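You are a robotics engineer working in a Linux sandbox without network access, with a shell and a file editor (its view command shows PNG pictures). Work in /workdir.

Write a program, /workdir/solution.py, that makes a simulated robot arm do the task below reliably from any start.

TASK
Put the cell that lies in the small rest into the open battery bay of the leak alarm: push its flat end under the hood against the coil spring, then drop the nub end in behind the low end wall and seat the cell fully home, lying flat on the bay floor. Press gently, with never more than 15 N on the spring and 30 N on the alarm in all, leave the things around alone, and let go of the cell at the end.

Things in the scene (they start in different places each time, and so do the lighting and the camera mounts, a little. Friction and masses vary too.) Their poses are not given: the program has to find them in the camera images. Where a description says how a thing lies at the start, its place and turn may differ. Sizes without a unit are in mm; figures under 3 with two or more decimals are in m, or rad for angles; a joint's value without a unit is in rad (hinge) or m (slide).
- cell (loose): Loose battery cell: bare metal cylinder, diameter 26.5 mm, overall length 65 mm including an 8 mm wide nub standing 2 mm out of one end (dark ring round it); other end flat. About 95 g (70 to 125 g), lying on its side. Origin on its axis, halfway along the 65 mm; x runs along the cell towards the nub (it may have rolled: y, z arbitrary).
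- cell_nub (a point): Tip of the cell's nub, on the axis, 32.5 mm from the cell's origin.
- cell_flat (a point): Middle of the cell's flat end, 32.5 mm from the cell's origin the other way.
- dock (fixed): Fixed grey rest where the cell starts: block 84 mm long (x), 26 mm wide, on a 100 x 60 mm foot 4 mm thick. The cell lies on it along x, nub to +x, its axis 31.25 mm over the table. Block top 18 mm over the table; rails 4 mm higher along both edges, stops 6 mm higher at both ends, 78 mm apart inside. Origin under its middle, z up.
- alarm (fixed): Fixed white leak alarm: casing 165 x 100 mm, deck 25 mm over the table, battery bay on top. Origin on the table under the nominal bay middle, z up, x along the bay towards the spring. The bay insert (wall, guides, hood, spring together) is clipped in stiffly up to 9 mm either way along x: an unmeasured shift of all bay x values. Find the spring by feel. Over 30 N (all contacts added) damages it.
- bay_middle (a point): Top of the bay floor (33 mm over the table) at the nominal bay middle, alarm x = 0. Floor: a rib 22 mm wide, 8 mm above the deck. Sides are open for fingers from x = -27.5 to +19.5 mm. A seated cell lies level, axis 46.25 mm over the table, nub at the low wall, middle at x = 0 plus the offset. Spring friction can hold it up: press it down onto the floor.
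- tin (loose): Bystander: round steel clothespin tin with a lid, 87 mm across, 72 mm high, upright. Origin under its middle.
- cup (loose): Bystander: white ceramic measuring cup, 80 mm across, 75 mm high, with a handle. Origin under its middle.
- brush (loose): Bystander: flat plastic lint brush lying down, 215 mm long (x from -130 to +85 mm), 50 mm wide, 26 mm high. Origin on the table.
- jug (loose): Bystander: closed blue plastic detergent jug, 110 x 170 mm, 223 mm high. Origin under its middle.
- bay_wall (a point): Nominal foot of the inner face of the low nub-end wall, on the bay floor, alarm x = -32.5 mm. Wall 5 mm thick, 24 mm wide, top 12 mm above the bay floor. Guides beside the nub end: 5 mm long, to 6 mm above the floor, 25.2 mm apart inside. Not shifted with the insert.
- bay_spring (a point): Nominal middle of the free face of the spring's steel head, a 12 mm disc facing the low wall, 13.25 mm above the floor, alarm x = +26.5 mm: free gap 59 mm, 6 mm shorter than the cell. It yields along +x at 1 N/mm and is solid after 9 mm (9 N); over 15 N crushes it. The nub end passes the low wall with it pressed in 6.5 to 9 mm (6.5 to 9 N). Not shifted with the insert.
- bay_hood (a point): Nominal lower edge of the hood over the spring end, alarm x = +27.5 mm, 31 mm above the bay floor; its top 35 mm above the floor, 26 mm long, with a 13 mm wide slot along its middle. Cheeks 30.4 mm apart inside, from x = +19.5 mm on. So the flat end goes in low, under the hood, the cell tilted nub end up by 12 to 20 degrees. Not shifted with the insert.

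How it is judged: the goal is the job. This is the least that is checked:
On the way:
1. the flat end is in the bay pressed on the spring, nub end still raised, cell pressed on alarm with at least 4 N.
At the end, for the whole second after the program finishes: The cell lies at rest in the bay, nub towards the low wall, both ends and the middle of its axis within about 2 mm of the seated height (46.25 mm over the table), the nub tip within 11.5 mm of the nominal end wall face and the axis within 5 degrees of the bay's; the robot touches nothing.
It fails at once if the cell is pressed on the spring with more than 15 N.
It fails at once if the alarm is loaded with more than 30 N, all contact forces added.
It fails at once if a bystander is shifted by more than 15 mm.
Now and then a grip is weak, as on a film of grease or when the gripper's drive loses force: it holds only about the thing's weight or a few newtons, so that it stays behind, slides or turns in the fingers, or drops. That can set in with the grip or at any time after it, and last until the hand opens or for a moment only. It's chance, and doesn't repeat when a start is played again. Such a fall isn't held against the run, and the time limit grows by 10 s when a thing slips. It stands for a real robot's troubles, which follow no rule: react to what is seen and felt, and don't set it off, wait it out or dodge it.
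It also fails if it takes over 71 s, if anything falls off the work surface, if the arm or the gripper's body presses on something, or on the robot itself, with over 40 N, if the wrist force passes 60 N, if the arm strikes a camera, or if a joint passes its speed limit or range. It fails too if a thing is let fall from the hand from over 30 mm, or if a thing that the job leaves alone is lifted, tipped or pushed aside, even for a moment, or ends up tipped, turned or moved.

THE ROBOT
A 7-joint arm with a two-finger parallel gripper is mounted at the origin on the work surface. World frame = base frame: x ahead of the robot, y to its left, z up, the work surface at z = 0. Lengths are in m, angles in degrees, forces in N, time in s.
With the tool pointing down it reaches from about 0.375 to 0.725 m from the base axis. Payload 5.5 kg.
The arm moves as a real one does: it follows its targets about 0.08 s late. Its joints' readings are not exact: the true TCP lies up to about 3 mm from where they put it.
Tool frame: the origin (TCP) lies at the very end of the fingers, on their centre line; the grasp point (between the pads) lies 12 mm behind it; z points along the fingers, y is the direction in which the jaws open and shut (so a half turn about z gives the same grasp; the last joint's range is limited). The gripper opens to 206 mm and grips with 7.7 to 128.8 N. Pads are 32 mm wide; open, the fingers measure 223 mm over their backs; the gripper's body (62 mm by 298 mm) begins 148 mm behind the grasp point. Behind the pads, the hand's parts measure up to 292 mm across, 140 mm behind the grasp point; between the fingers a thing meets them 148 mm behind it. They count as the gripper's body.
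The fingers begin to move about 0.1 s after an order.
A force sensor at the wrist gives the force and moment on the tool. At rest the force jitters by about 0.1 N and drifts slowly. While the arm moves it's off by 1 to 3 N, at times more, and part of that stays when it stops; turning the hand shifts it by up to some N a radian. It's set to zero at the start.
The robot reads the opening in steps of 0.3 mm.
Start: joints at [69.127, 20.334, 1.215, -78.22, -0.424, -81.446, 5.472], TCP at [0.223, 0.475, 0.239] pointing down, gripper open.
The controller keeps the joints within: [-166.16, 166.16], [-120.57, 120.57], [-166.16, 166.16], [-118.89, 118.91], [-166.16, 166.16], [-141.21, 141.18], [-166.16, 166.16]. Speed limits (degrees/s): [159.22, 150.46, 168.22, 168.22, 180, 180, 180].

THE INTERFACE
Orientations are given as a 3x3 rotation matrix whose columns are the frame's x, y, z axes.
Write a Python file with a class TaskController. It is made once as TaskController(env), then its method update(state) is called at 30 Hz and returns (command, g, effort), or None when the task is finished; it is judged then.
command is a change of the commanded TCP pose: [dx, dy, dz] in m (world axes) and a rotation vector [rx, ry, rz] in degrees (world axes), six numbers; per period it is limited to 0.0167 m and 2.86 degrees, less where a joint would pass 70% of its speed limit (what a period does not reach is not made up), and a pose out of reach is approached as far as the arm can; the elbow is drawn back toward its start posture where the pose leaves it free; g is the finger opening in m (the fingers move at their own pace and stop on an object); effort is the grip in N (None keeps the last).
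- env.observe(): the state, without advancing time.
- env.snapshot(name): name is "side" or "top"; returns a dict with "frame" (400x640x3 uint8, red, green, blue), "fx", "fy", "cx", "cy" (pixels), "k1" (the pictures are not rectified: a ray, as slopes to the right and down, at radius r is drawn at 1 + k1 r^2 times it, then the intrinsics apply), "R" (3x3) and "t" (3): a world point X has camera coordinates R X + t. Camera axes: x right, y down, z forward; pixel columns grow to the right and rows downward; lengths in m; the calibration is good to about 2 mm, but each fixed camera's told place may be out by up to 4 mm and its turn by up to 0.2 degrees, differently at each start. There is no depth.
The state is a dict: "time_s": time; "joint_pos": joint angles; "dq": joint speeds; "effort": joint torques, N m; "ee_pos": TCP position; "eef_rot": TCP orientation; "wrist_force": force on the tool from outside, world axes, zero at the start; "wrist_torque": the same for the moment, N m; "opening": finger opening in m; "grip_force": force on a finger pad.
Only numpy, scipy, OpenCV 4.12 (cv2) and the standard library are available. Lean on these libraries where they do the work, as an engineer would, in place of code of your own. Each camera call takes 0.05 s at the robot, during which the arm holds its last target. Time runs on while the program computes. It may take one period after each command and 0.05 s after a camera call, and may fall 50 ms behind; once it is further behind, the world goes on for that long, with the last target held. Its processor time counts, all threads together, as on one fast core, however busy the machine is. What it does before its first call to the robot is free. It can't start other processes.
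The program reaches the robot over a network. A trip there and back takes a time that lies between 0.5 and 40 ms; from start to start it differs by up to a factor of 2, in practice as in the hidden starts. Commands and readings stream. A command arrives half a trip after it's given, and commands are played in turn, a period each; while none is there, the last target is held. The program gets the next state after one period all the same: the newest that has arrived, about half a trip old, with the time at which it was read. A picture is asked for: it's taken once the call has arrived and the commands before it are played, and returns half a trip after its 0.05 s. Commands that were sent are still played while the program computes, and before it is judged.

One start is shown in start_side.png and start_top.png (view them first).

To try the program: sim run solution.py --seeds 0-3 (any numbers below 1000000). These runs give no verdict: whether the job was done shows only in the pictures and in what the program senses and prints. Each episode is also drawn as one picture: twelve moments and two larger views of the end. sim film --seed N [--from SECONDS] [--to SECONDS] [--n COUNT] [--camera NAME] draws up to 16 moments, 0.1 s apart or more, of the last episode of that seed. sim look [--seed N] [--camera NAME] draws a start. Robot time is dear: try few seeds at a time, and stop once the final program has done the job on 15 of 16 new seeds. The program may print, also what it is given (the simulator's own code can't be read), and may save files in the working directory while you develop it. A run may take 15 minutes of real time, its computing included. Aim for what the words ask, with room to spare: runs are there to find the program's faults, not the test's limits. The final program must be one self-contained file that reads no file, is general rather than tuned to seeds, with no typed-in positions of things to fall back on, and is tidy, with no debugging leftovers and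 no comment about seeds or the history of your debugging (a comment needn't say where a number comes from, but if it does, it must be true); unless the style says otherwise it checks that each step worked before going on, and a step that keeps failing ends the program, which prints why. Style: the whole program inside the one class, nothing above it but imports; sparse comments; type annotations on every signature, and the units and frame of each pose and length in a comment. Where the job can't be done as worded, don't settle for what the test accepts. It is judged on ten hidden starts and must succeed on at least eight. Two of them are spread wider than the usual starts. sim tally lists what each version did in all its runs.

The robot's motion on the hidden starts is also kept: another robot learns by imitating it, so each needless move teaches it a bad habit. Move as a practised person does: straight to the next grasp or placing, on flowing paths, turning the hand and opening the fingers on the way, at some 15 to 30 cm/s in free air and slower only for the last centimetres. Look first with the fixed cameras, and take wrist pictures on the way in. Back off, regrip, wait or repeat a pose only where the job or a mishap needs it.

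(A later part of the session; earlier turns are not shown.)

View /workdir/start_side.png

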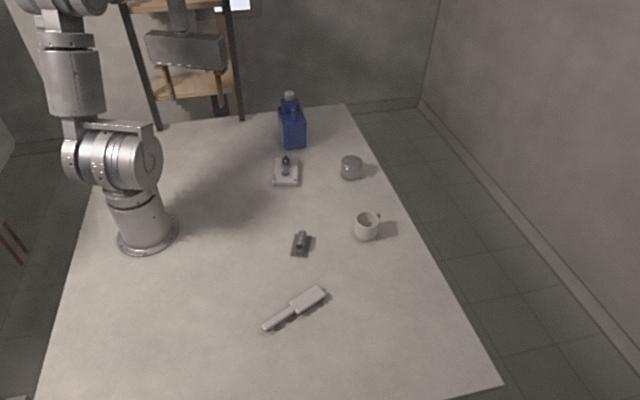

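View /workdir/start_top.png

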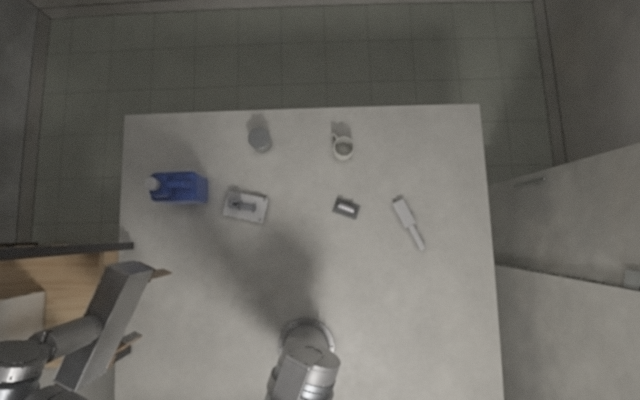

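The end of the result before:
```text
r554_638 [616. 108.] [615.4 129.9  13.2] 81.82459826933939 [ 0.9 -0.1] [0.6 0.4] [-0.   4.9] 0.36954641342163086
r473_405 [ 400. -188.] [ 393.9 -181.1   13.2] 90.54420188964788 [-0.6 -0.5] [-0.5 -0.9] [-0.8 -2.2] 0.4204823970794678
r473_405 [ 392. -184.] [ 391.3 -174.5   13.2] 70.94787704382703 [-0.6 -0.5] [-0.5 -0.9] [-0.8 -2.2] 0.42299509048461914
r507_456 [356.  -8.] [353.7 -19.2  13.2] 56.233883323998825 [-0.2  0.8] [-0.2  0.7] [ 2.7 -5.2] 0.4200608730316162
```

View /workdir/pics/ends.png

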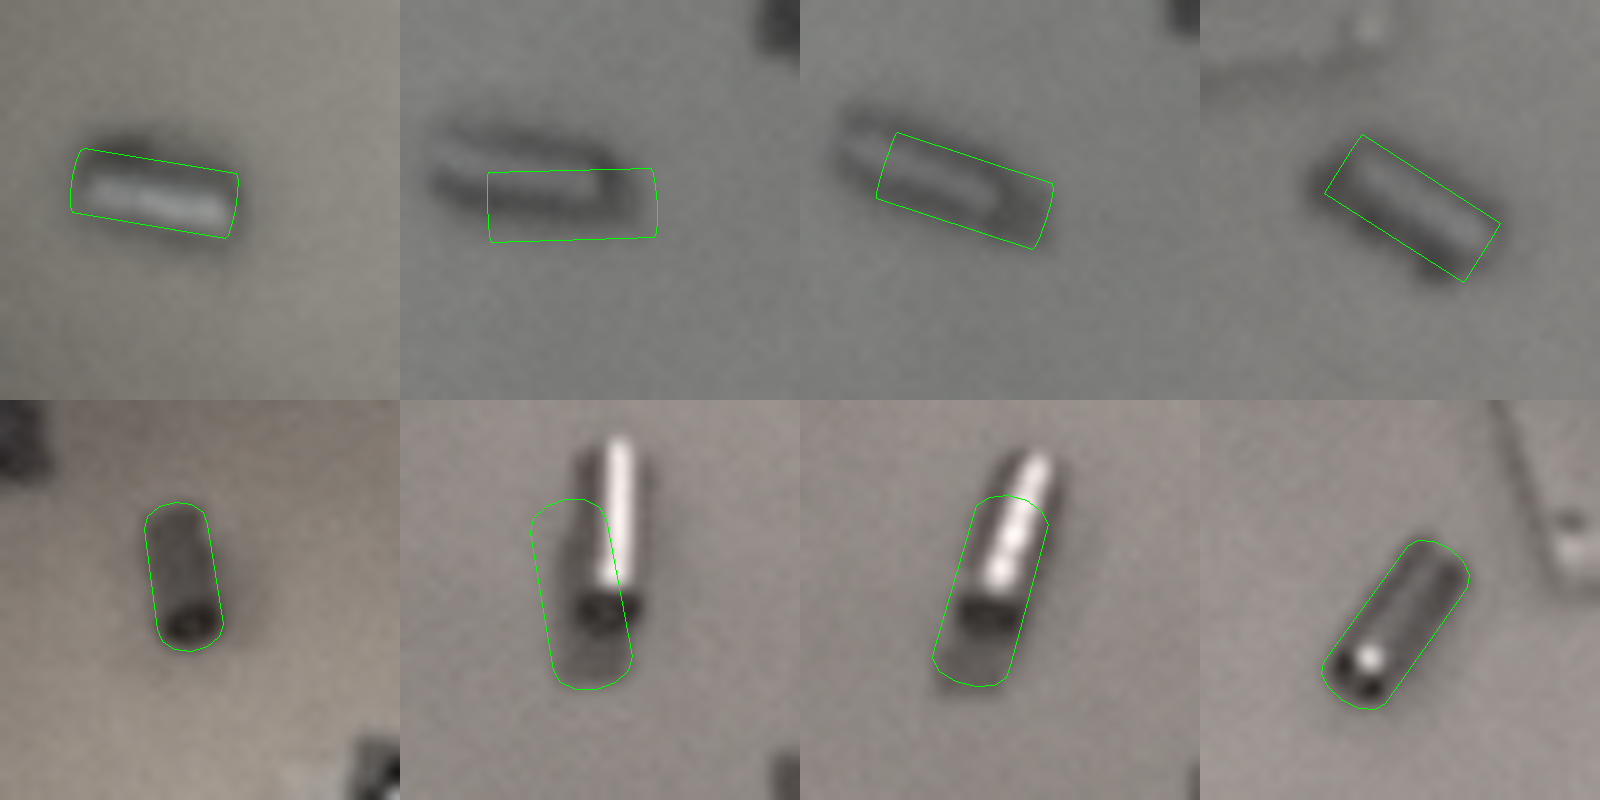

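```bash
cd /workdir; export OMP_NUM_THREADS=1 OPENBLAS_NUM_THREADS=1; PYTHONPATH=dev python3 - <<'E'
from ed import *
cut("        x, y = 1000 * np.abs((xy","        self.cell_seen = np.r_[values[:2] / 1000, ground",'''        def misfit(values: np.ndarray) -> float:
            for view in views:
                view.weight[:] = 1
            return sum(np.log((view.explain(view.draw(*scene(values, k))) ** 2).mean()) for k, view in enumerate(views))

        x, y = 1000 * np.abs((xy - self.bay_seen[:2]) @ self.bay_rot[:2, :2])
        ground = 0.033 if x < 40 and y < 12 else 0.025 if x < 85 and y < 50 else 0.0
        parts = [self.cell_part(0, np.array([0, 0, 13.25]), np.eye(3))]
        room = parts + [self.box("cell", 0, (-45, 45), (-45, 45), (0, 26))]
        views = [self.View(camera, room, np.eye(3), np.r_[xy, ground], first["frame"], 5)
                 for camera, first in zip(cameras, (self.top, self.side))]
        guesses = [np.r_[1000 * xy + self.turn("z", yaw)[:2, :2] @ [along, across], yaw, 0, 0]
                   for yaw in range(0, 180, 18) for along in range(-27, 28, 9) for across in (-6, 0, 6)]
        steps, spread = np.array([2, 2.5, 4, 1.5, 1.5]), np.array([15, 15, 40, 1.5, 1.5])
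        values = min((self.refine(views, scene, guess, steps, [[0, 1, 2, 3, 4], [0, 1, 2]], 6, spread)[0]
                      for guess in sorted(guesses, key=misfit)[:4]), key=misfit)
''')
rep("self.light = alarm[6:]","self.light = (alarm[6:] + dock[6:]) / 2")
rep("""        self.opening = 0.048
        yield from self.glide(self.over(pos + [0, 0, 0.045]""","""        in_the_open = min(np.linalg.norm(self.cell_seen - other) for other in (self.docked[0], self.bay_seen)) > 0.11
        self.opening = 0.062 if in_the_open else 0.048
        yield from self.glide(self.over(pos + [0, 0, 0.045]""")
rep("        self.opening = 0.042\n        for _ in self.glide","        self.opening -= 0.006\n        for _ in self.glide")
save()
E
sed -i 's/T.light=a\[6:\]/T.light=(a[6:]+k[6:])\/2/' dev/loose.py; python3 dev/loose.py; cat solution.py
```

View /workdir/pics/ends.png

```text
r554_638 [616. 108.] [615.3 129.6  13.2] 82.27667566069591 [ 0.9 -0.1] [0.6 0.4] [-0.   4.9] 0.9865872859954834
r473_405 [ 400. -188.] [ 407.4 -160.7   13.2] 80.67290373734579 [-0.6 -0.5] [-0.5 -0.9] [-0.8 -2.2] 1.0568206310272217
r473_405 [ 392. -184.] [ 401.5 -157.3   13.2] 68.48111528756188 [-0.6 -0.5] [-0.5 -0.9] [-0.8 -2.2] 1.0745091438293457
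r507_456 [356.  -8.] [354.1 -20.2  13.2] 56.6838794453745 [-0.2  0.8] [-0.2  0.7] [ 2.7 -5.2] 1.0287744998931885
from __future__ import annotations

from collections import deque
from collections.abc import Callable, Generator
from functools import cache
from typing import Any

import cv2
import numpy as np
from scipy.interpolate import BPoly, BSpline
from scipy.spatial.transform import Rotation


class TaskController:
    PERIOD = 1 / 30  # s
    LEANS = (13, 10, 16, 7, 4, 19, 1)  # degrees between the fingers and the cell's upright, best first
    GRIP, SOFT = 22.0, 8.0  # N
    PRESS, GAP = 7.3, 2.3  # mm: the spring's compression, and the flat end's height over the floor
    HOVER = np.array([-4, 0, 36, 24.0])  # place over the bay: x, y, gap (bay frame, mm), tilt (degrees)
    TRIM = np.array([0.006] * 3 + [0.015] * 3)  # largest steering correction: m, rad
    TONES = {"casing": 1.03, "grille": 0.9, "screw1": 0.95, "screw-1": 0.95, "cell": 0.7, "hood": 0.7, "floor": 0.7}

    class Failure(Exception):
        pass

    class Part:
        """Convex solid for drawing; vertices in m, in its object's frame. Higher layers are drawn later."""

        def __init__(self, name: str, layer: float, near: np.ndarray, far: np.ndarray) -> None:
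            n = len(near)
            self.name, self.layer = name, layer
            self.vertices = np.vstack([near, far]) / 1000  # the two end polygons come in mm
            self.middle = self.vertices.mean(0)
            self.faces = [[i, (i + 1) % n, (i + 1) % n + n, i + n] for i in range(n)]
            self.faces += [list(range(n)), list(range(n, 2 * n))]
            corner = self.vertices[[face[:3] for face in self.faces]]
            self.points = corner[:, 0]
            normals = np.cross(corner[:, 1] - corner[:, 0], corner[:, 2] - corner[:, 1])
            self.normals = normals * np.sign((normals * (self.points - self.middle)).sum(1, keepdims=True))

    class View:
        """Patch of a picture, explained as flat-coloured faces in front of a backdrop."""

        FINE = 4  # drawn samples per pixel, each way

        def __init__(self, camera: dict, parts: list, rot: np.ndarray, pos: np.ndarray,
                     backdrop: np.ndarray | None = None, margin: int = 7) -> None:
            # rot, pos (m): first guess of the object's frame in the world; margin in pixels
            self.camera, self.eye = camera, -camera["R"].T @ camera["t"]
            uv = TaskController.project(camera, np.vstack([p.vertices for p in parts]) @ rot.T + pos)
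            full = np.array(camera["frame"].shape[1::-1])
            self.corner = np.clip(np.floor(uv.min(0)) - margin, 0, full - 8).astype(int)
            end = np.clip(np.ceil(uv.max(0)) + margin, self.corner + 8, full).astype(int)
            w, h = self.size = tuple(int(n) for n in end - self.corner)
            window = np.s_[self.corner[1]:end[1], self.corner[0]:end[0]]
            self.image = camera["frame"][window].astype(np.float32)
            self.backdrop = (np.full_like(self.image, np.median(self.image)) if backdrop is None
                             else backdrop[window].astype(np.float32))
            self.first, self.count = {}, 3  # labels 0, 1, 2: backdrop, shadow on the table, shadow on the first part
            for part in parts:
                if part.name not in self.first:
                    self.first[part.name] = self.count
                    self.count += len(part.faces)
            self.top_of_first = 2 + len(parts[0].faces)
            self.pixel = (np.arange(h * self.FINE)[:, None] // self.FINE * w
                          + np.arange(w * self.FINE) // self.FINE).ravel() * self.count
            y, x = np.mgrid[-1:1:h * 1j, -1:1:w * 1j].astype(np.float32)
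            self.ramps = [np.ones_like(x), x, y, x * x, x * y, y * y]
            outline = cv2.resize(np.float32(self.draw(parts, rot, pos, None) > 0), self.size)
            disc = cv2.getStructuringElement(cv2.MORPH_ELLIPSE, (2 * margin + 1, 2 * margin + 1))
            self.used = np.flatnonzero(cv2.dilate(outline, disc))
            self.weight = np.ones(len(self.used), np.float32)

        def draw(self, parts: list, rot: np.ndarray, pos: np.ndarray, light: np.ndarray | None) -> np.ndarray:
            """Face labels for the object at rot, pos (world, m); light: world xy run of a shadow per height."""
            def pixels(points: np.ndarray) -> list:
                uv = TaskController.project(self.camera, points @ rot.T + pos)
                return np.split(np.int32(np.round(((uv - self.corner + 0.5) * self.FINE - 0.5) * 16)), cuts)

            def shadow(height: float, skip: int) -> np.ndarray:
                mask = np.zeros((self.size[1] * self.FINE, self.size[0] * self.FINE), np.uint8)
                if light is not None:
                    cast = vertices + np.maximum(vertices[:, 2:] - height, 0) * (np.r_[light, -1] @ rot)
                    for points in pixels(cast)[skip:]:
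                        cv2.fillConvexPoly(mask, cv2.convexHull(points), 1, cv2.LINE_8, 4)
                return mask

            vertices = np.vstack([p.vertices for p in parts])
            cuts = np.cumsum([len(p.vertices) for p in parts])[:-1]
            eye = (self.eye - pos) @ rot
            labels, drawn = shadow(0, 0), pixels(vertices)
            depth = [(p.layer, -round(abs(p.middle[1] - eye[1]), 4), -abs(p.middle[0] - eye[0])) for p in parts]
            for i in sorted(range(len(parts)), key=depth.__getitem__):
                part = parts[i]
                for k in np.flatnonzero((part.normals * (eye - part.points)).sum(1) > 0):
                    cv2.fillConvexPoly(labels, drawn[i][part.faces[k]], int(self.first[part.name] + k), cv2.LINE_8, 4)
                if i == 0 and light is not None:
                    labels[(labels == self.top_of_first) & (shadow(part.vertices[:, 2].max(), 1) > 0)] = 2
            return labels

        def blur(self, image: np.ndarray, sigma: float = 0.95) -> np.ndarray:
            return cv2.GaussianBlur(image, (0, 0), sigma)

        def explain(self, labels: np.ndarray) -> np.ndarray:
            """Fit the face colours and soft shading; returns what is left over, per pixel and channel."""
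            w, h = self.size
            share = np.bincount(self.pixel + labels.ravel(), minlength=w * h * self.count)
            share = share.reshape(h, w, -1).astype(np.float32) / self.FINE ** 2
            seen = 1 + np.flatnonzero(share.any((0, 1))[1:])
            table, deck = share[..., 0] + share[..., 1], share[..., 2] + share[..., self.top_of_first]
            raised = share[..., self.top_of_first + 1:].sum(2)
            clear = self.blur(share[..., 0])
            shading = [self.blur(on * self.blur(by, reach))
                       for on, by in ((table, 1 - table), (deck, raised)) for reach in (1.5, 4)]
            shading += [clear * self.backdrop.mean(2) / 128 * ramp for ramp in self.ramps] + self.ramps[1:3]
            faces = self.blur(np.ascontiguousarray(share[..., seen])) if len(seen) else share[..., :0]
            self.basis = np.dstack([faces] + shading).reshape(w * h, -1)[self.used].astype(float)
            rest = (self.image - clear[..., None] * self.backdrop).reshape(-1, 3)[self.used]
            level = np.median(self.image)
            colours, left = self.regress(rest - level * (1 - clear.reshape(-1, 1)[self.used]))
            self.palette = np.zeros((1, 256, 4), np.float32)
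            self.palette[0, 1:, :3] = level
            self.palette[0, seen, :3] += colours[:len(seen)]
            self.palette[0, 0, 3] = 1
            self.gain = 1 + float(colours[len(seen) + 4].mean()) / 128
            return left

        def regress(self, values: np.ndarray) -> tuple[np.ndarray, np.ndarray]:
            weighted = self.basis.T * self.weight
            found = np.linalg.solve(weighted @ self.basis + 0.02 * np.eye(len(weighted)), weighted @ values)
            return found, values - self.basis @ found

        def paint(self, labels: np.ndarray) -> np.ndarray:
            fine = cv2.LUT(cv2.merge([labels] * 4), self.palette)
            image = self.blur(cv2.resize(fine, self.size, interpolation=cv2.INTER_AREA))
            return (image[..., :3] + image[..., 3:] * self.gain * self.backdrop).reshape(-1, 3)[self.used]

    def __init__(self, env: Any) -> None:
        cv2.setNumThreads(1)
        self.env, self.job = env, self.run()
        self.forces, self.trail = deque(maxlen=8), deque(maxlen=5)
        self.trim = np.zeros(6)
        self.opening, self.effort, self.eased = 0.206, self.GRIP, self.SOFT  # m, N, N

    @staticmethod
    def project(camera: dict, points: np.ndarray) -> np.ndarray:
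        """World points (m) to pixels."""
        local = points @ camera["R"].T + camera["t"]
        ray = local[..., :2] / local[..., 2:]
        ray = ray * (1 + camera["k1"] * (ray ** 2).sum(-1, keepdims=True))
        return ray * [camera["fx"], camera["fy"]] + [camera["cx"], camera["cy"]]

    @staticmethod
    def turn(axis: str, degrees: float) -> np.ndarray:
        return Rotation.from_euler(axis, degrees, degrees=True).as_matrix()

    def box(self, name: str, layer: float, x: tuple, y: tuple, z: tuple, y_end: tuple | None = None) -> Part:
        """Extents in mm; y_end tapers it towards z[1]."""
        ends = [np.array([[x[0], v[0], w], [x[1], v[0], w], [x[1], v[1], w], [x[0], v[1], w]], float)
                for v, w in ((y, z[0]), (y_end or y, z[1]))]
        return self.Part(name, layer, *ends)

    def cell_part(self, layer: float, middle: np.ndarray, axes: np.ndarray) -> Part:
        """Cell body about middle (mm); the first of the axes points to the flat end."""
        angle = np.arange(12) * np.pi / 6
        ends = [np.c_[np.full(12, x), 13.25 * np.cos(angle), 13.25 * np.sin(angle)] for x in (-30.5, 32.5)]
        return self.Part("cell", layer, *(end @ axes.T + middle for end in ends))

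    def refine(self, views: list, scene: Callable, guess: np.ndarray, steps: np.ndarray, acts: list,
               rounds: int, spread: np.ndarray) -> tuple[np.ndarray, float]:
        """Robust Gauss-Newton fit of scene(values, view number) to the views; acts lists each view's values.

        Returns the values and the share of the contrast that stays unexplained."""
        values, misfit = np.array(guess, float), 1.0
        for _ in range(rounds):
            normal, slope, misfit = np.diag(spread ** -2.0), (guess - values) / spread ** 2, 0.0
            for k, (view, act) in enumerate(zip(views, acts)):
                if not act:
                    continue
                left = view.explain(view.draw(*scene(values, k)))
                size = np.sqrt((left ** 2).mean(1))
                noise = 1.5 * np.median(size) + 0.5
                view.weight = 1 / (1 + (size / (2.5 * noise)) ** 2)
                misfit += size.mean() / view.image.reshape(-1, 3)[view.used].std(0).mean() / len(views)
                change = np.hstack([(view.paint(view.draw(*scene(values + d, k)))
                                     - view.paint(view.draw(*scene(values - d, k)))) / (2 * d.sum())
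                                    for d in np.diag(steps)[act]])
                change = view.regress(change)[1].reshape(-1, len(act), 3)
                weighted = change * view.weight[:, None, None] / (10 * noise ** 2)
                normal[np.ix_(act, act)] += np.einsum("pic,pjc->ij", weighted, change)
                slope[act] += np.einsum("pic,pc->i", weighted, left)
            move = np.clip(np.linalg.solve(normal, slope) / steps, -2.5, 2.5)
            values += move * steps
            if np.abs(move).max() < 0.1:
                break
        return values, misfit

    def dock_parts(self, slide: float) -> list:
        """Dock frame turned so that x points to the cell's flat end; slide (mm) moves the cell along it."""
        return [self.box("foot", 0, (-50, 50), (-30, 30), (0, 4)), self.box("block", 1, (-42, 42), (-13, 13), (4, 22)),
                self.cell_part(2, np.array([slide, 0, 31.25]), np.eye(3))]

    def alarm_parts(self, shift: float) -> list:
        """Alarm frame; shift (mm) moves the bay insert along x."""
        def insert(name: str, layer: float, x: tuple, y: tuple, z: tuple) -> TaskController.Part:
            return self.box(name, layer, (x[0] + shift, x[1] + shift), y, z)

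        parts = [self.box("casing", 0, (-77, 87), (-49.3, 49.3), (0, 25)),
                 self.box("grille", 1, (61.5, 74.5), (-13.5, 13.5), (25, 25.3)),
                 insert("floor", 2, (-40, 48), (-11, 11), (25, 33)), insert("pit", 3, (15, 48), (-15, 15), (33, 33.2)),
                 insert("wall", 4, (-37.5, -32.5), (-12, 12), (33, 45)), insert("back", 4, (48, 53.5), (-15, 15), (25, 68)),
                 insert("coil", 4, (28, 48), (-5.5, 5.5), (40.5, 52)), insert("head", 4, (26.5, 28), (-5.5, 5.5), (40.5, 52))]
        for k in (-1, 1):
            parts += [self.box(f"screw{k}", 1, (-68, -60), (36 * k, 44 * k), (25, 26)),
                      insert("wall", 4, (-32.5, -27.5), (12.6 * k, 14.7 * k), (25, 39)),
                      insert("cheek", 4, (19.5, 53.5), (15.2 * k, 18.5 * k), (25, 67)),
                      insert("hood", 5, (27.5, 53.5), (6.5 * k, 18 * k), (64, 68))]
        return parts

    def hand_parts(self, opening: float) -> list:
        """Tool frame; opening in m."""
        half = opening * 500
        parts = [self.box("body", 4, (-31, 31), (-149, 149), (-202, -169.5)),
                 self.box("bevel", 3, (-30.5, 30.5), (-149, 149), (-169.5, -165.5), (-148, 148))]
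        for k in (-1, 1):
            parts += [self.box(f"finger{k}", 1, (-16, 16), (k * (half + 3.2), k * (half + 7.5)), (-1.5, -153),
                               (k * (half + 4.5), k * (half + 13.5))),
                      self.box(f"pad{k}", 1, (-12, 12), (k * half, k * (half + 3.2)), (-1.5, -82)),
                      self.box(f"flange{k}", 2, (-31.5, 31.5), (k * (half + 4), k * (half + 41.5)), (-153, -165.5))]
        return parts

    def plan_view(self, camera: dict, image: np.ndarray, height: float) -> tuple[np.ndarray, np.ndarray]:
        """The image resampled on a 4 mm world grid at that height (m), and the grid's xy (m)."""
        grid = np.mgrid[0.2:0.9:0.004, -0.6:0.6:0.004].transpose(1, 2, 0)
        uv = self.project(camera, np.dstack([grid, np.full(grid.shape[:2], height)])).astype(np.float32)
        return cv2.remap(image, uv, None, cv2.INTER_LINEAR, borderMode=cv2.BORDER_REPLICATE), grid

    def search(self, height: float, pattern: list, taken: np.ndarray | None) -> tuple[np.ndarray, float]:
        """Rough xy (m) and yaw (degrees) of a pattern of (x from, x to, half width in mm, tone) in the top picture."""
< truncated lines 244-588 >
... (0.002 if self.opening > 0.033 else 0.001))
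            self.pos = self.pos + np.clip(4e-5 * self.beyond(self.felt(np.eye(3), 1), 0.8), -3e-4, 3e-4)
            firm += self.state["opening"] < 0.0272
            if firm > 1:
                self.effort = self.GRIP
            if firm > 5:
                break
            yield
        self.opening = 0.018
        if self.holding():
            self.held_pos = (cell - self.state["ee_pos"]) @ self.state["eef_rot"] * [1, 0, 1]
        return self.holding()

    # Fetching the cell.

    def choose_grip(self) -> None:
        """Pick the hand's half turn and lean so that the last joint and the elbow stay in range at both ends."""
        def wrist_turn(facing: float) -> float:
            angles = np.array([self.wrist_angle(self.pos, self.rot[:, 0]),
                               self.wrist_angle(self.cell_seen, facing * self.cell_rot[:, 0]),
                               self.wrist_angle(self.bay_seen, facing * self.bay_rot[:, 0])])
            return np.abs(np.diff(angles)).sum() + 100 * max(0.0, np.abs(angles[1:]).max() - np.radians(150))

        def elbow_strain(lean: float) -> float:
            self.lean = lean
            self.plan_grip(depth)
            cells = [(self.cell_seen + [0, 0, up], self.cell_rot) for up in (0, 0.045)]
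            cells += [self.cell_in_bay(place) for place in (self.HOVER, np.array([34, 0, 0, 0]))]
            # Shoulder to wrist (m), by a rough model of the arm fitted to its joint readings.
            spans = np.array([np.linalg.norm(pos - 0.477 * rot[:, 2] - [0, 0, 0.302])
                              for pos, rot in (self.hand_for(*cell) for cell in cells)])
            return max(0.0, 0.468 - spans.min(), spans.max() - 0.81)

        depth = min(0.009, self.cell_seen[2] - 0.0075)
        self.facing = min((1.0, -1.0), key=wrist_turn)
        self.lean = min(self.LEANS, key=elbow_strain)
        self.plan_grip(depth)

    def pick(self, level: float) -> Generator:
        """Go to the cell at the height level (world, m) and grip it; returns whether it is in the fingers."""
        self.choose_grip()
        pos, rot = self.hand_for(self.cell_seen - self.offset, self.cell_rot)
        in_the_open = min(np.linalg.norm(self.cell_seen - other) for other in (self.docked[0], self.bay_seen)) > 0.11
        self.opening = 0.062 if in_the_open else 0.048
        yield from self.glide(self.over(pos + [0, 0, 0.045], level), rot, turning=(0, 0.92))
        yield from self.settle()
        self.tare()
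        self.sight_hand(False)
        cell = self.cell_seen - self.offset
        pos, rot = self.hand_for(cell, self.cell_rot)
        self.opening -= 0.006
        for _ in self.glide([pos + [0, 0, 0.02], pos], rot, 0.15):
            if self.felt(np.eye(3), 1)[2] > 7:
                self.halt()
                break
            yield
        return self.pos[2] < pos[2] + 0.005 and (yield from self.close(cell))

    def carry(self) -> Generator:
        """Bring the cell, tilted, over the bay; returns whether it is still in the fingers."""
        hover, rot = self.hand_for(*self.cell_in_bay(self.HOVER))
        return ((yield from self.while_holding(self.glide(self.over(hover, 0.118), rot, turning=(0.12, 0.95))))
                and (yield from self.while_holding(self.settle())))

    def put_back(self) -> Generator:
        pos, rot = self.hand_for(self.cell_seen - self.offset, self.cell_rot)
        yield from self.glide(self.over(pos + [0, 0, 0.004], 0.118), rot, turning=(0, 0.75))
        self.opening = 0.04
        yield from self.wait(0.4)

    def look_for_cell(self) -> Generator:
        """Clear the cameras' view, and find where the cell has come to rest."""
        self.opening = 0.048
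        yield from self.glide(self.over(self.first_pos, self.first_pos[2]), self.first_rot, turning=(0.2, 1))
        last = None
        for _ in range(15):
            cameras = [self.env.snapshot("top"), self.env.snapshot("side")]
            xy = self.changed_spot(cameras)
            if xy is None:
                self.cell_seen = self.docked[0]
                self.keep_heading(self.docked[1])
                return
            if last is not None and np.linalg.norm(xy - last) < 0.001:
                break
            last = xy
            yield from self.wait(0.5)
        if not 0.33 < np.linalg.norm(xy) < 0.76:
            raise self.Failure("the cell has rolled out of reach")
        self.fit_loose_cell(cameras, xy)

    # Fitting the cell. Each step returns "done" or what went wrong.

    def lower(self) -> Generator:
        """Swoop down in front of the cheeks. An early touch means that the cell has sagged in the fingers."""
        ends = [[self.place_at(self.pos, self.rot), np.zeros(4), np.zeros(4)],
                [[13, 0, 5.3, 21.5], [12, 0, -3.6, -3.8], np.zeros(4)]]
        for self.place in BPoly.from_derivatives([0, 1.1], ends)(np.linspace(self.PERIOD, 1.1, 33)):
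            if not self.holding():
                return "lost"
            if np.linalg.norm(self.felt(self.bay_rot)) > (3.5 if self.place[2] > 9 else 2.5):
                return "bumped"
            yield from self.steer_to_place()
        if np.linalg.norm(self.felt(self.bay_rot, 5)) < 1.8:
            self.tare()
        self.rate = 0.125
        return "done"

    def push(self) -> Generator:
        """Slide in until the spring (1 N/mm) is pressed in; self.spring becomes its free face's x (bay frame, mm).

        The hand keeps turning meanwhile, which keeps the joints from sticking."""
        place = self.place
        wedged = place[3] < 10.5  # after a regrip the cell may already be caught between spring and wall
        gap, furthest, held_at, touches = place[2] if wedged else self.GAP, -np.inf, np.inf, []
        for _ in range(180):
            force, x = self.felt(self.bay_rot), self.measured_place()[0]
            push, upward = -force[0], force[2] + np.tan(np.radians(place[3])) * force[0]
            # On the spring, x - push stays put; it grows when the cell slips, and falls at a hard stop.
            origin = x - push
            furthest, held_at = max(furthest, origin), min(held_at, origin) if push > 2 else np.inf
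            if push < 1.5:
                touches = []
            elif abs(force[1]) < 2.5 and abs(upward) < 3 and (push > 5.5 or not wedged):
                touches.append(origin)
            self.spring = np.median(touches[-8:]) if len(touches) > 2 else origin
            if not self.holding():
                return "lost"
            if push > 11 or (push > 3.5 and origin < furthest - 2.6 and not wedged):
                return "blocked"
            if origin > min(held_at + 2.5, 35):
                return "slipped"
            if abs(upward) > 7 and not wedged:
                return "bumped"
            if push > 5.8 and x - self.spring > 6.3:
                return "done"
            pace = 0.1 if wedged else 0.3 if push > 1 else 0.4
            place[0] += np.clip(0.3 * (self.spring + self.PRESS - place[0]), 0.03, pace)
            place[1] += 0.06 * self.beyond(force[1], 0.8)
            lift = 0.05 * self.beyond(upward, 2.0)
            place[2] += lift + np.clip(gap - place[2], -0.12, 0.15)
            gap += lift
            self.rate = np.clip(0.1 * (place[3] - (2 if wedged else 11)), 0, min(self.rate + 0.012, 0.05 if wedged else 0.125))
            place[3] -= self.rate
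            yield from self.steer_to_place()
        return "blocked"

    def level(self) -> Generator:
        """Swing the nub end down behind the wall, keeping the spring pressed."""
        place, drift = self.place, 0.0
        for _ in range(240):
            force, pressed = self.felt(self.bay_rot), self.measured_place()[0] - self.spring
            lack = pressed + force[0]  # the sensor drifts as the hand turns; a slip shows as a quick change
            drift += 0.04 * (lack - drift)
            firm = self.effort == self.GRIP
            if not self.holding():
                return "lost"
            if firm and (lack > 3 or lack - max(drift, 0) > 1.8):
                return "slipped"
            if place[3] <= 0:
                return "done"
            if (force[2] > 5 and place[3] < 8) or not firm:
                self.effort = max(self.eased, self.effort - 3)
            self.spring -= 0.05 * max(0.0, -force[0] - 10)
            aim = self.spring + self.PRESS - max(0.0, pressed - 7.8)
            place[0] += np.clip(aim - place[0], -0.3, 0.12)
            place[1] += 0.06 * self.beyond(force[1], 1.0)
            place[2] += 0.03 * max(0.0, force[2] - 6)
            place[2] -= 0.04 * (force[2] < 3 and place[2] > np.interp(place[3], (0, 6), (1.5, self.GAP)))
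            wary = force[2] > 4 or (firm and not 6.3 < pressed < 8.3)
            self.rate = min(self.rate + (0.004 if self.rate < 0.11 else 0.012), max(0.1, self.rate - 0.03) if wary else 0.33,
                            0.03 + np.sqrt(0.035 * place[3]))
            place[3] = max(0.0, place[3] - self.rate * (force[2] < 8))
            yield from self.steer_to_place()
        return "slipped"

    def seat(self) -> Generator:
        """Press down, easing the grip so that the cell can turn until both ends lie on the floor."""
        place = self.place
        push = -self.felt(self.bay_rot, 5)[0]
        rest, top = np.clip(self.felt(self.bay_rot, 5)[2], -2, 1.5), self.measured_place()[2]
        for step in range(150):
            force, gap = self.felt(self.bay_rot, 1), self.measured_place()[2]
            down = force[2] - rest
            if not self.holding():
                return "lost"
            if down > 6 and abs(force[1]) < 0.6 * down and step > 3:  # a guide would push sideways
                if gap < 4 and push > 4.8:
                    return "done"
                break
            if gap < -4.5:
                break
            if down < 2.5:
                push = -self.felt(self.bay_rot, 3)[0]
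            if gap < 1.3 or down > 2.5 or self.effort < self.GRIP:
                self.effort = max(self.eased, self.effort - 3)
            stuck = gap > top - 0.15 and step < 14 and down < 2.5
            place[1] += np.clip(0.08 * self.beyond(force[1], 1.0), -0.3, 0.3)
            place[2] -= -0.1 if down > 6 else 0.13 if stuck else 0.07
            yield from self.steer_to_place()
        self.eased = min(self.GRIP, self.eased + 5)
        return "slipped"

    def sidestep(self) -> Generator:
        """Back off from a cheek's edge and move away from it; returns False if the stop was something else."""
        wrench = (np.mean(list(self.forces)[-2:], 0) - self.zero).reshape(2, 3) @ self.state["eef_rot"]
        along, across = wrench[0, :2] * self.facing
        side = 1000 * (wrench[1, 2] - 0.046 * across) / min(along, -1.0)  # where it touches: bay y from the axis, mm
        if abs(side) < 4:
            return False
        x, y, gap, _ = self.place
        yield from self.creep([x - 7, y - 2.7 * np.sign(side), gap, 21], 1.5)
        return True

    def regrip(self, width: float) -> Generator:
        """Leave the cell lying in the bay, open the fingers to width (m) and take it anew; returns whether that worked."""
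        tilted = self.place[3] > 10.5
        if tilted:
            # Lying on the floor and the wall, its flat end at the spring, the cell is tilted 12.5 degrees.
            if self.holding():
                x = self.place[0] + self.felt(self.bay_rot)[0]
                yield from self.creep([x if x > 27 else 27, self.place[1], 0, 12.5])
            rest = np.array([np.clip(self.measured_place()[0], 22, 26.5), self.place[1], 0, 12.5])
        else:
            rest = np.array([np.clip(self.spring, 23, 30) + 5.5, *self.place[1:]])
        self.halt()
        self.opening = width
        yield from self.wait(0.4)
        self.tare()
        self.plan_grip(0.009)
        self.place = self.place_at(self.pos, self.rot)
        yield from self.creep(rest)
        if not (yield from self.close(self.cell_in_bay(rest)[0])):
            return False
        self.halt()
        self.place = self.place_at(self.pos, self.rot)
        if tilted:
            yield from self.creep(self.place + [-4, 0, self.GAP + 0.5, 6], 4)
            if np.linalg.norm(self.felt(self.bay_rot, 5)) < 2:
                self.tare()
        return True

    def fit_cell(self) -> Generator:
        """From over the bay to seated; returns False if the cell has to be looked for."""
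        outcome, regrips = (yield from self.lower()), 0
        for _ in range(7):
            for step in (self.push, self.level, self.seat):
                if outcome == "done":
                    outcome = yield from step()
            if outcome == "done":
                return True
            print(f"In the bay: {outcome}.")
            if outcome == "lost" and self.place[2] > 20:
                return False
            if not (outcome == "blocked" and self.place[3] > 10.5 and (yield from self.sidestep())):
                regrips += 1
                if not (yield from self.regrip(min(0.032 + 0.004 * regrips, 0.044))):
                    return False
            outcome = "done"
        raise self.Failure("the cell will not go into the bay")

    def let_go(self) -> Generator:
        self.halt()
        self.opening = 0.042
        yield from self.wait(0.25)
        for _ in range(30):
            if self.state["opening"] > 0.034:
                break
            yield
        else:
            raise self.Failure("the fingers do not open")
        yield from self.glide([self.pos - 0.06 * self.rot[:, 2]], self.rot)

    def run(self) -> Generator:
        self.halt()
        self.sent_pos, self.sent_rot = self.first_pos, self.first_rot = self.pos, self.rot
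        self.survey()
        level, turned, looked = self.pos[2], False, True
        for _ in range(5):
            picked = yield from self.pick(level)
            taken_at = self.pos
            if picked and (yield from self.carry()):
                self.tare()
                if self.nub_is_wrong(self.sight_hand(True)) and not turned:
                    print("The cell is the wrong way round.")
                    yield from self.put_back()
                    self.cell_rot, turned, level = self.turn("z", 180) @ self.cell_rot, True, 0.09
                    continue
                if (yield from self.fit_cell()):
                    yield from self.let_go()
                    return
            print("The cell is not in the fingers.")
            if picked and looked and np.linalg.norm((self.pos - taken_at)[:2]) < 0.06:
                level, looked = self.pos[2], False
            else:
                if picked:
                    self.cell_rot = self.rot @ self.held_rot
                yield from self.look_for_cell()
                level, looked = self.pos[2], True
        raise self.Failure("the cell keeps getting away")
```

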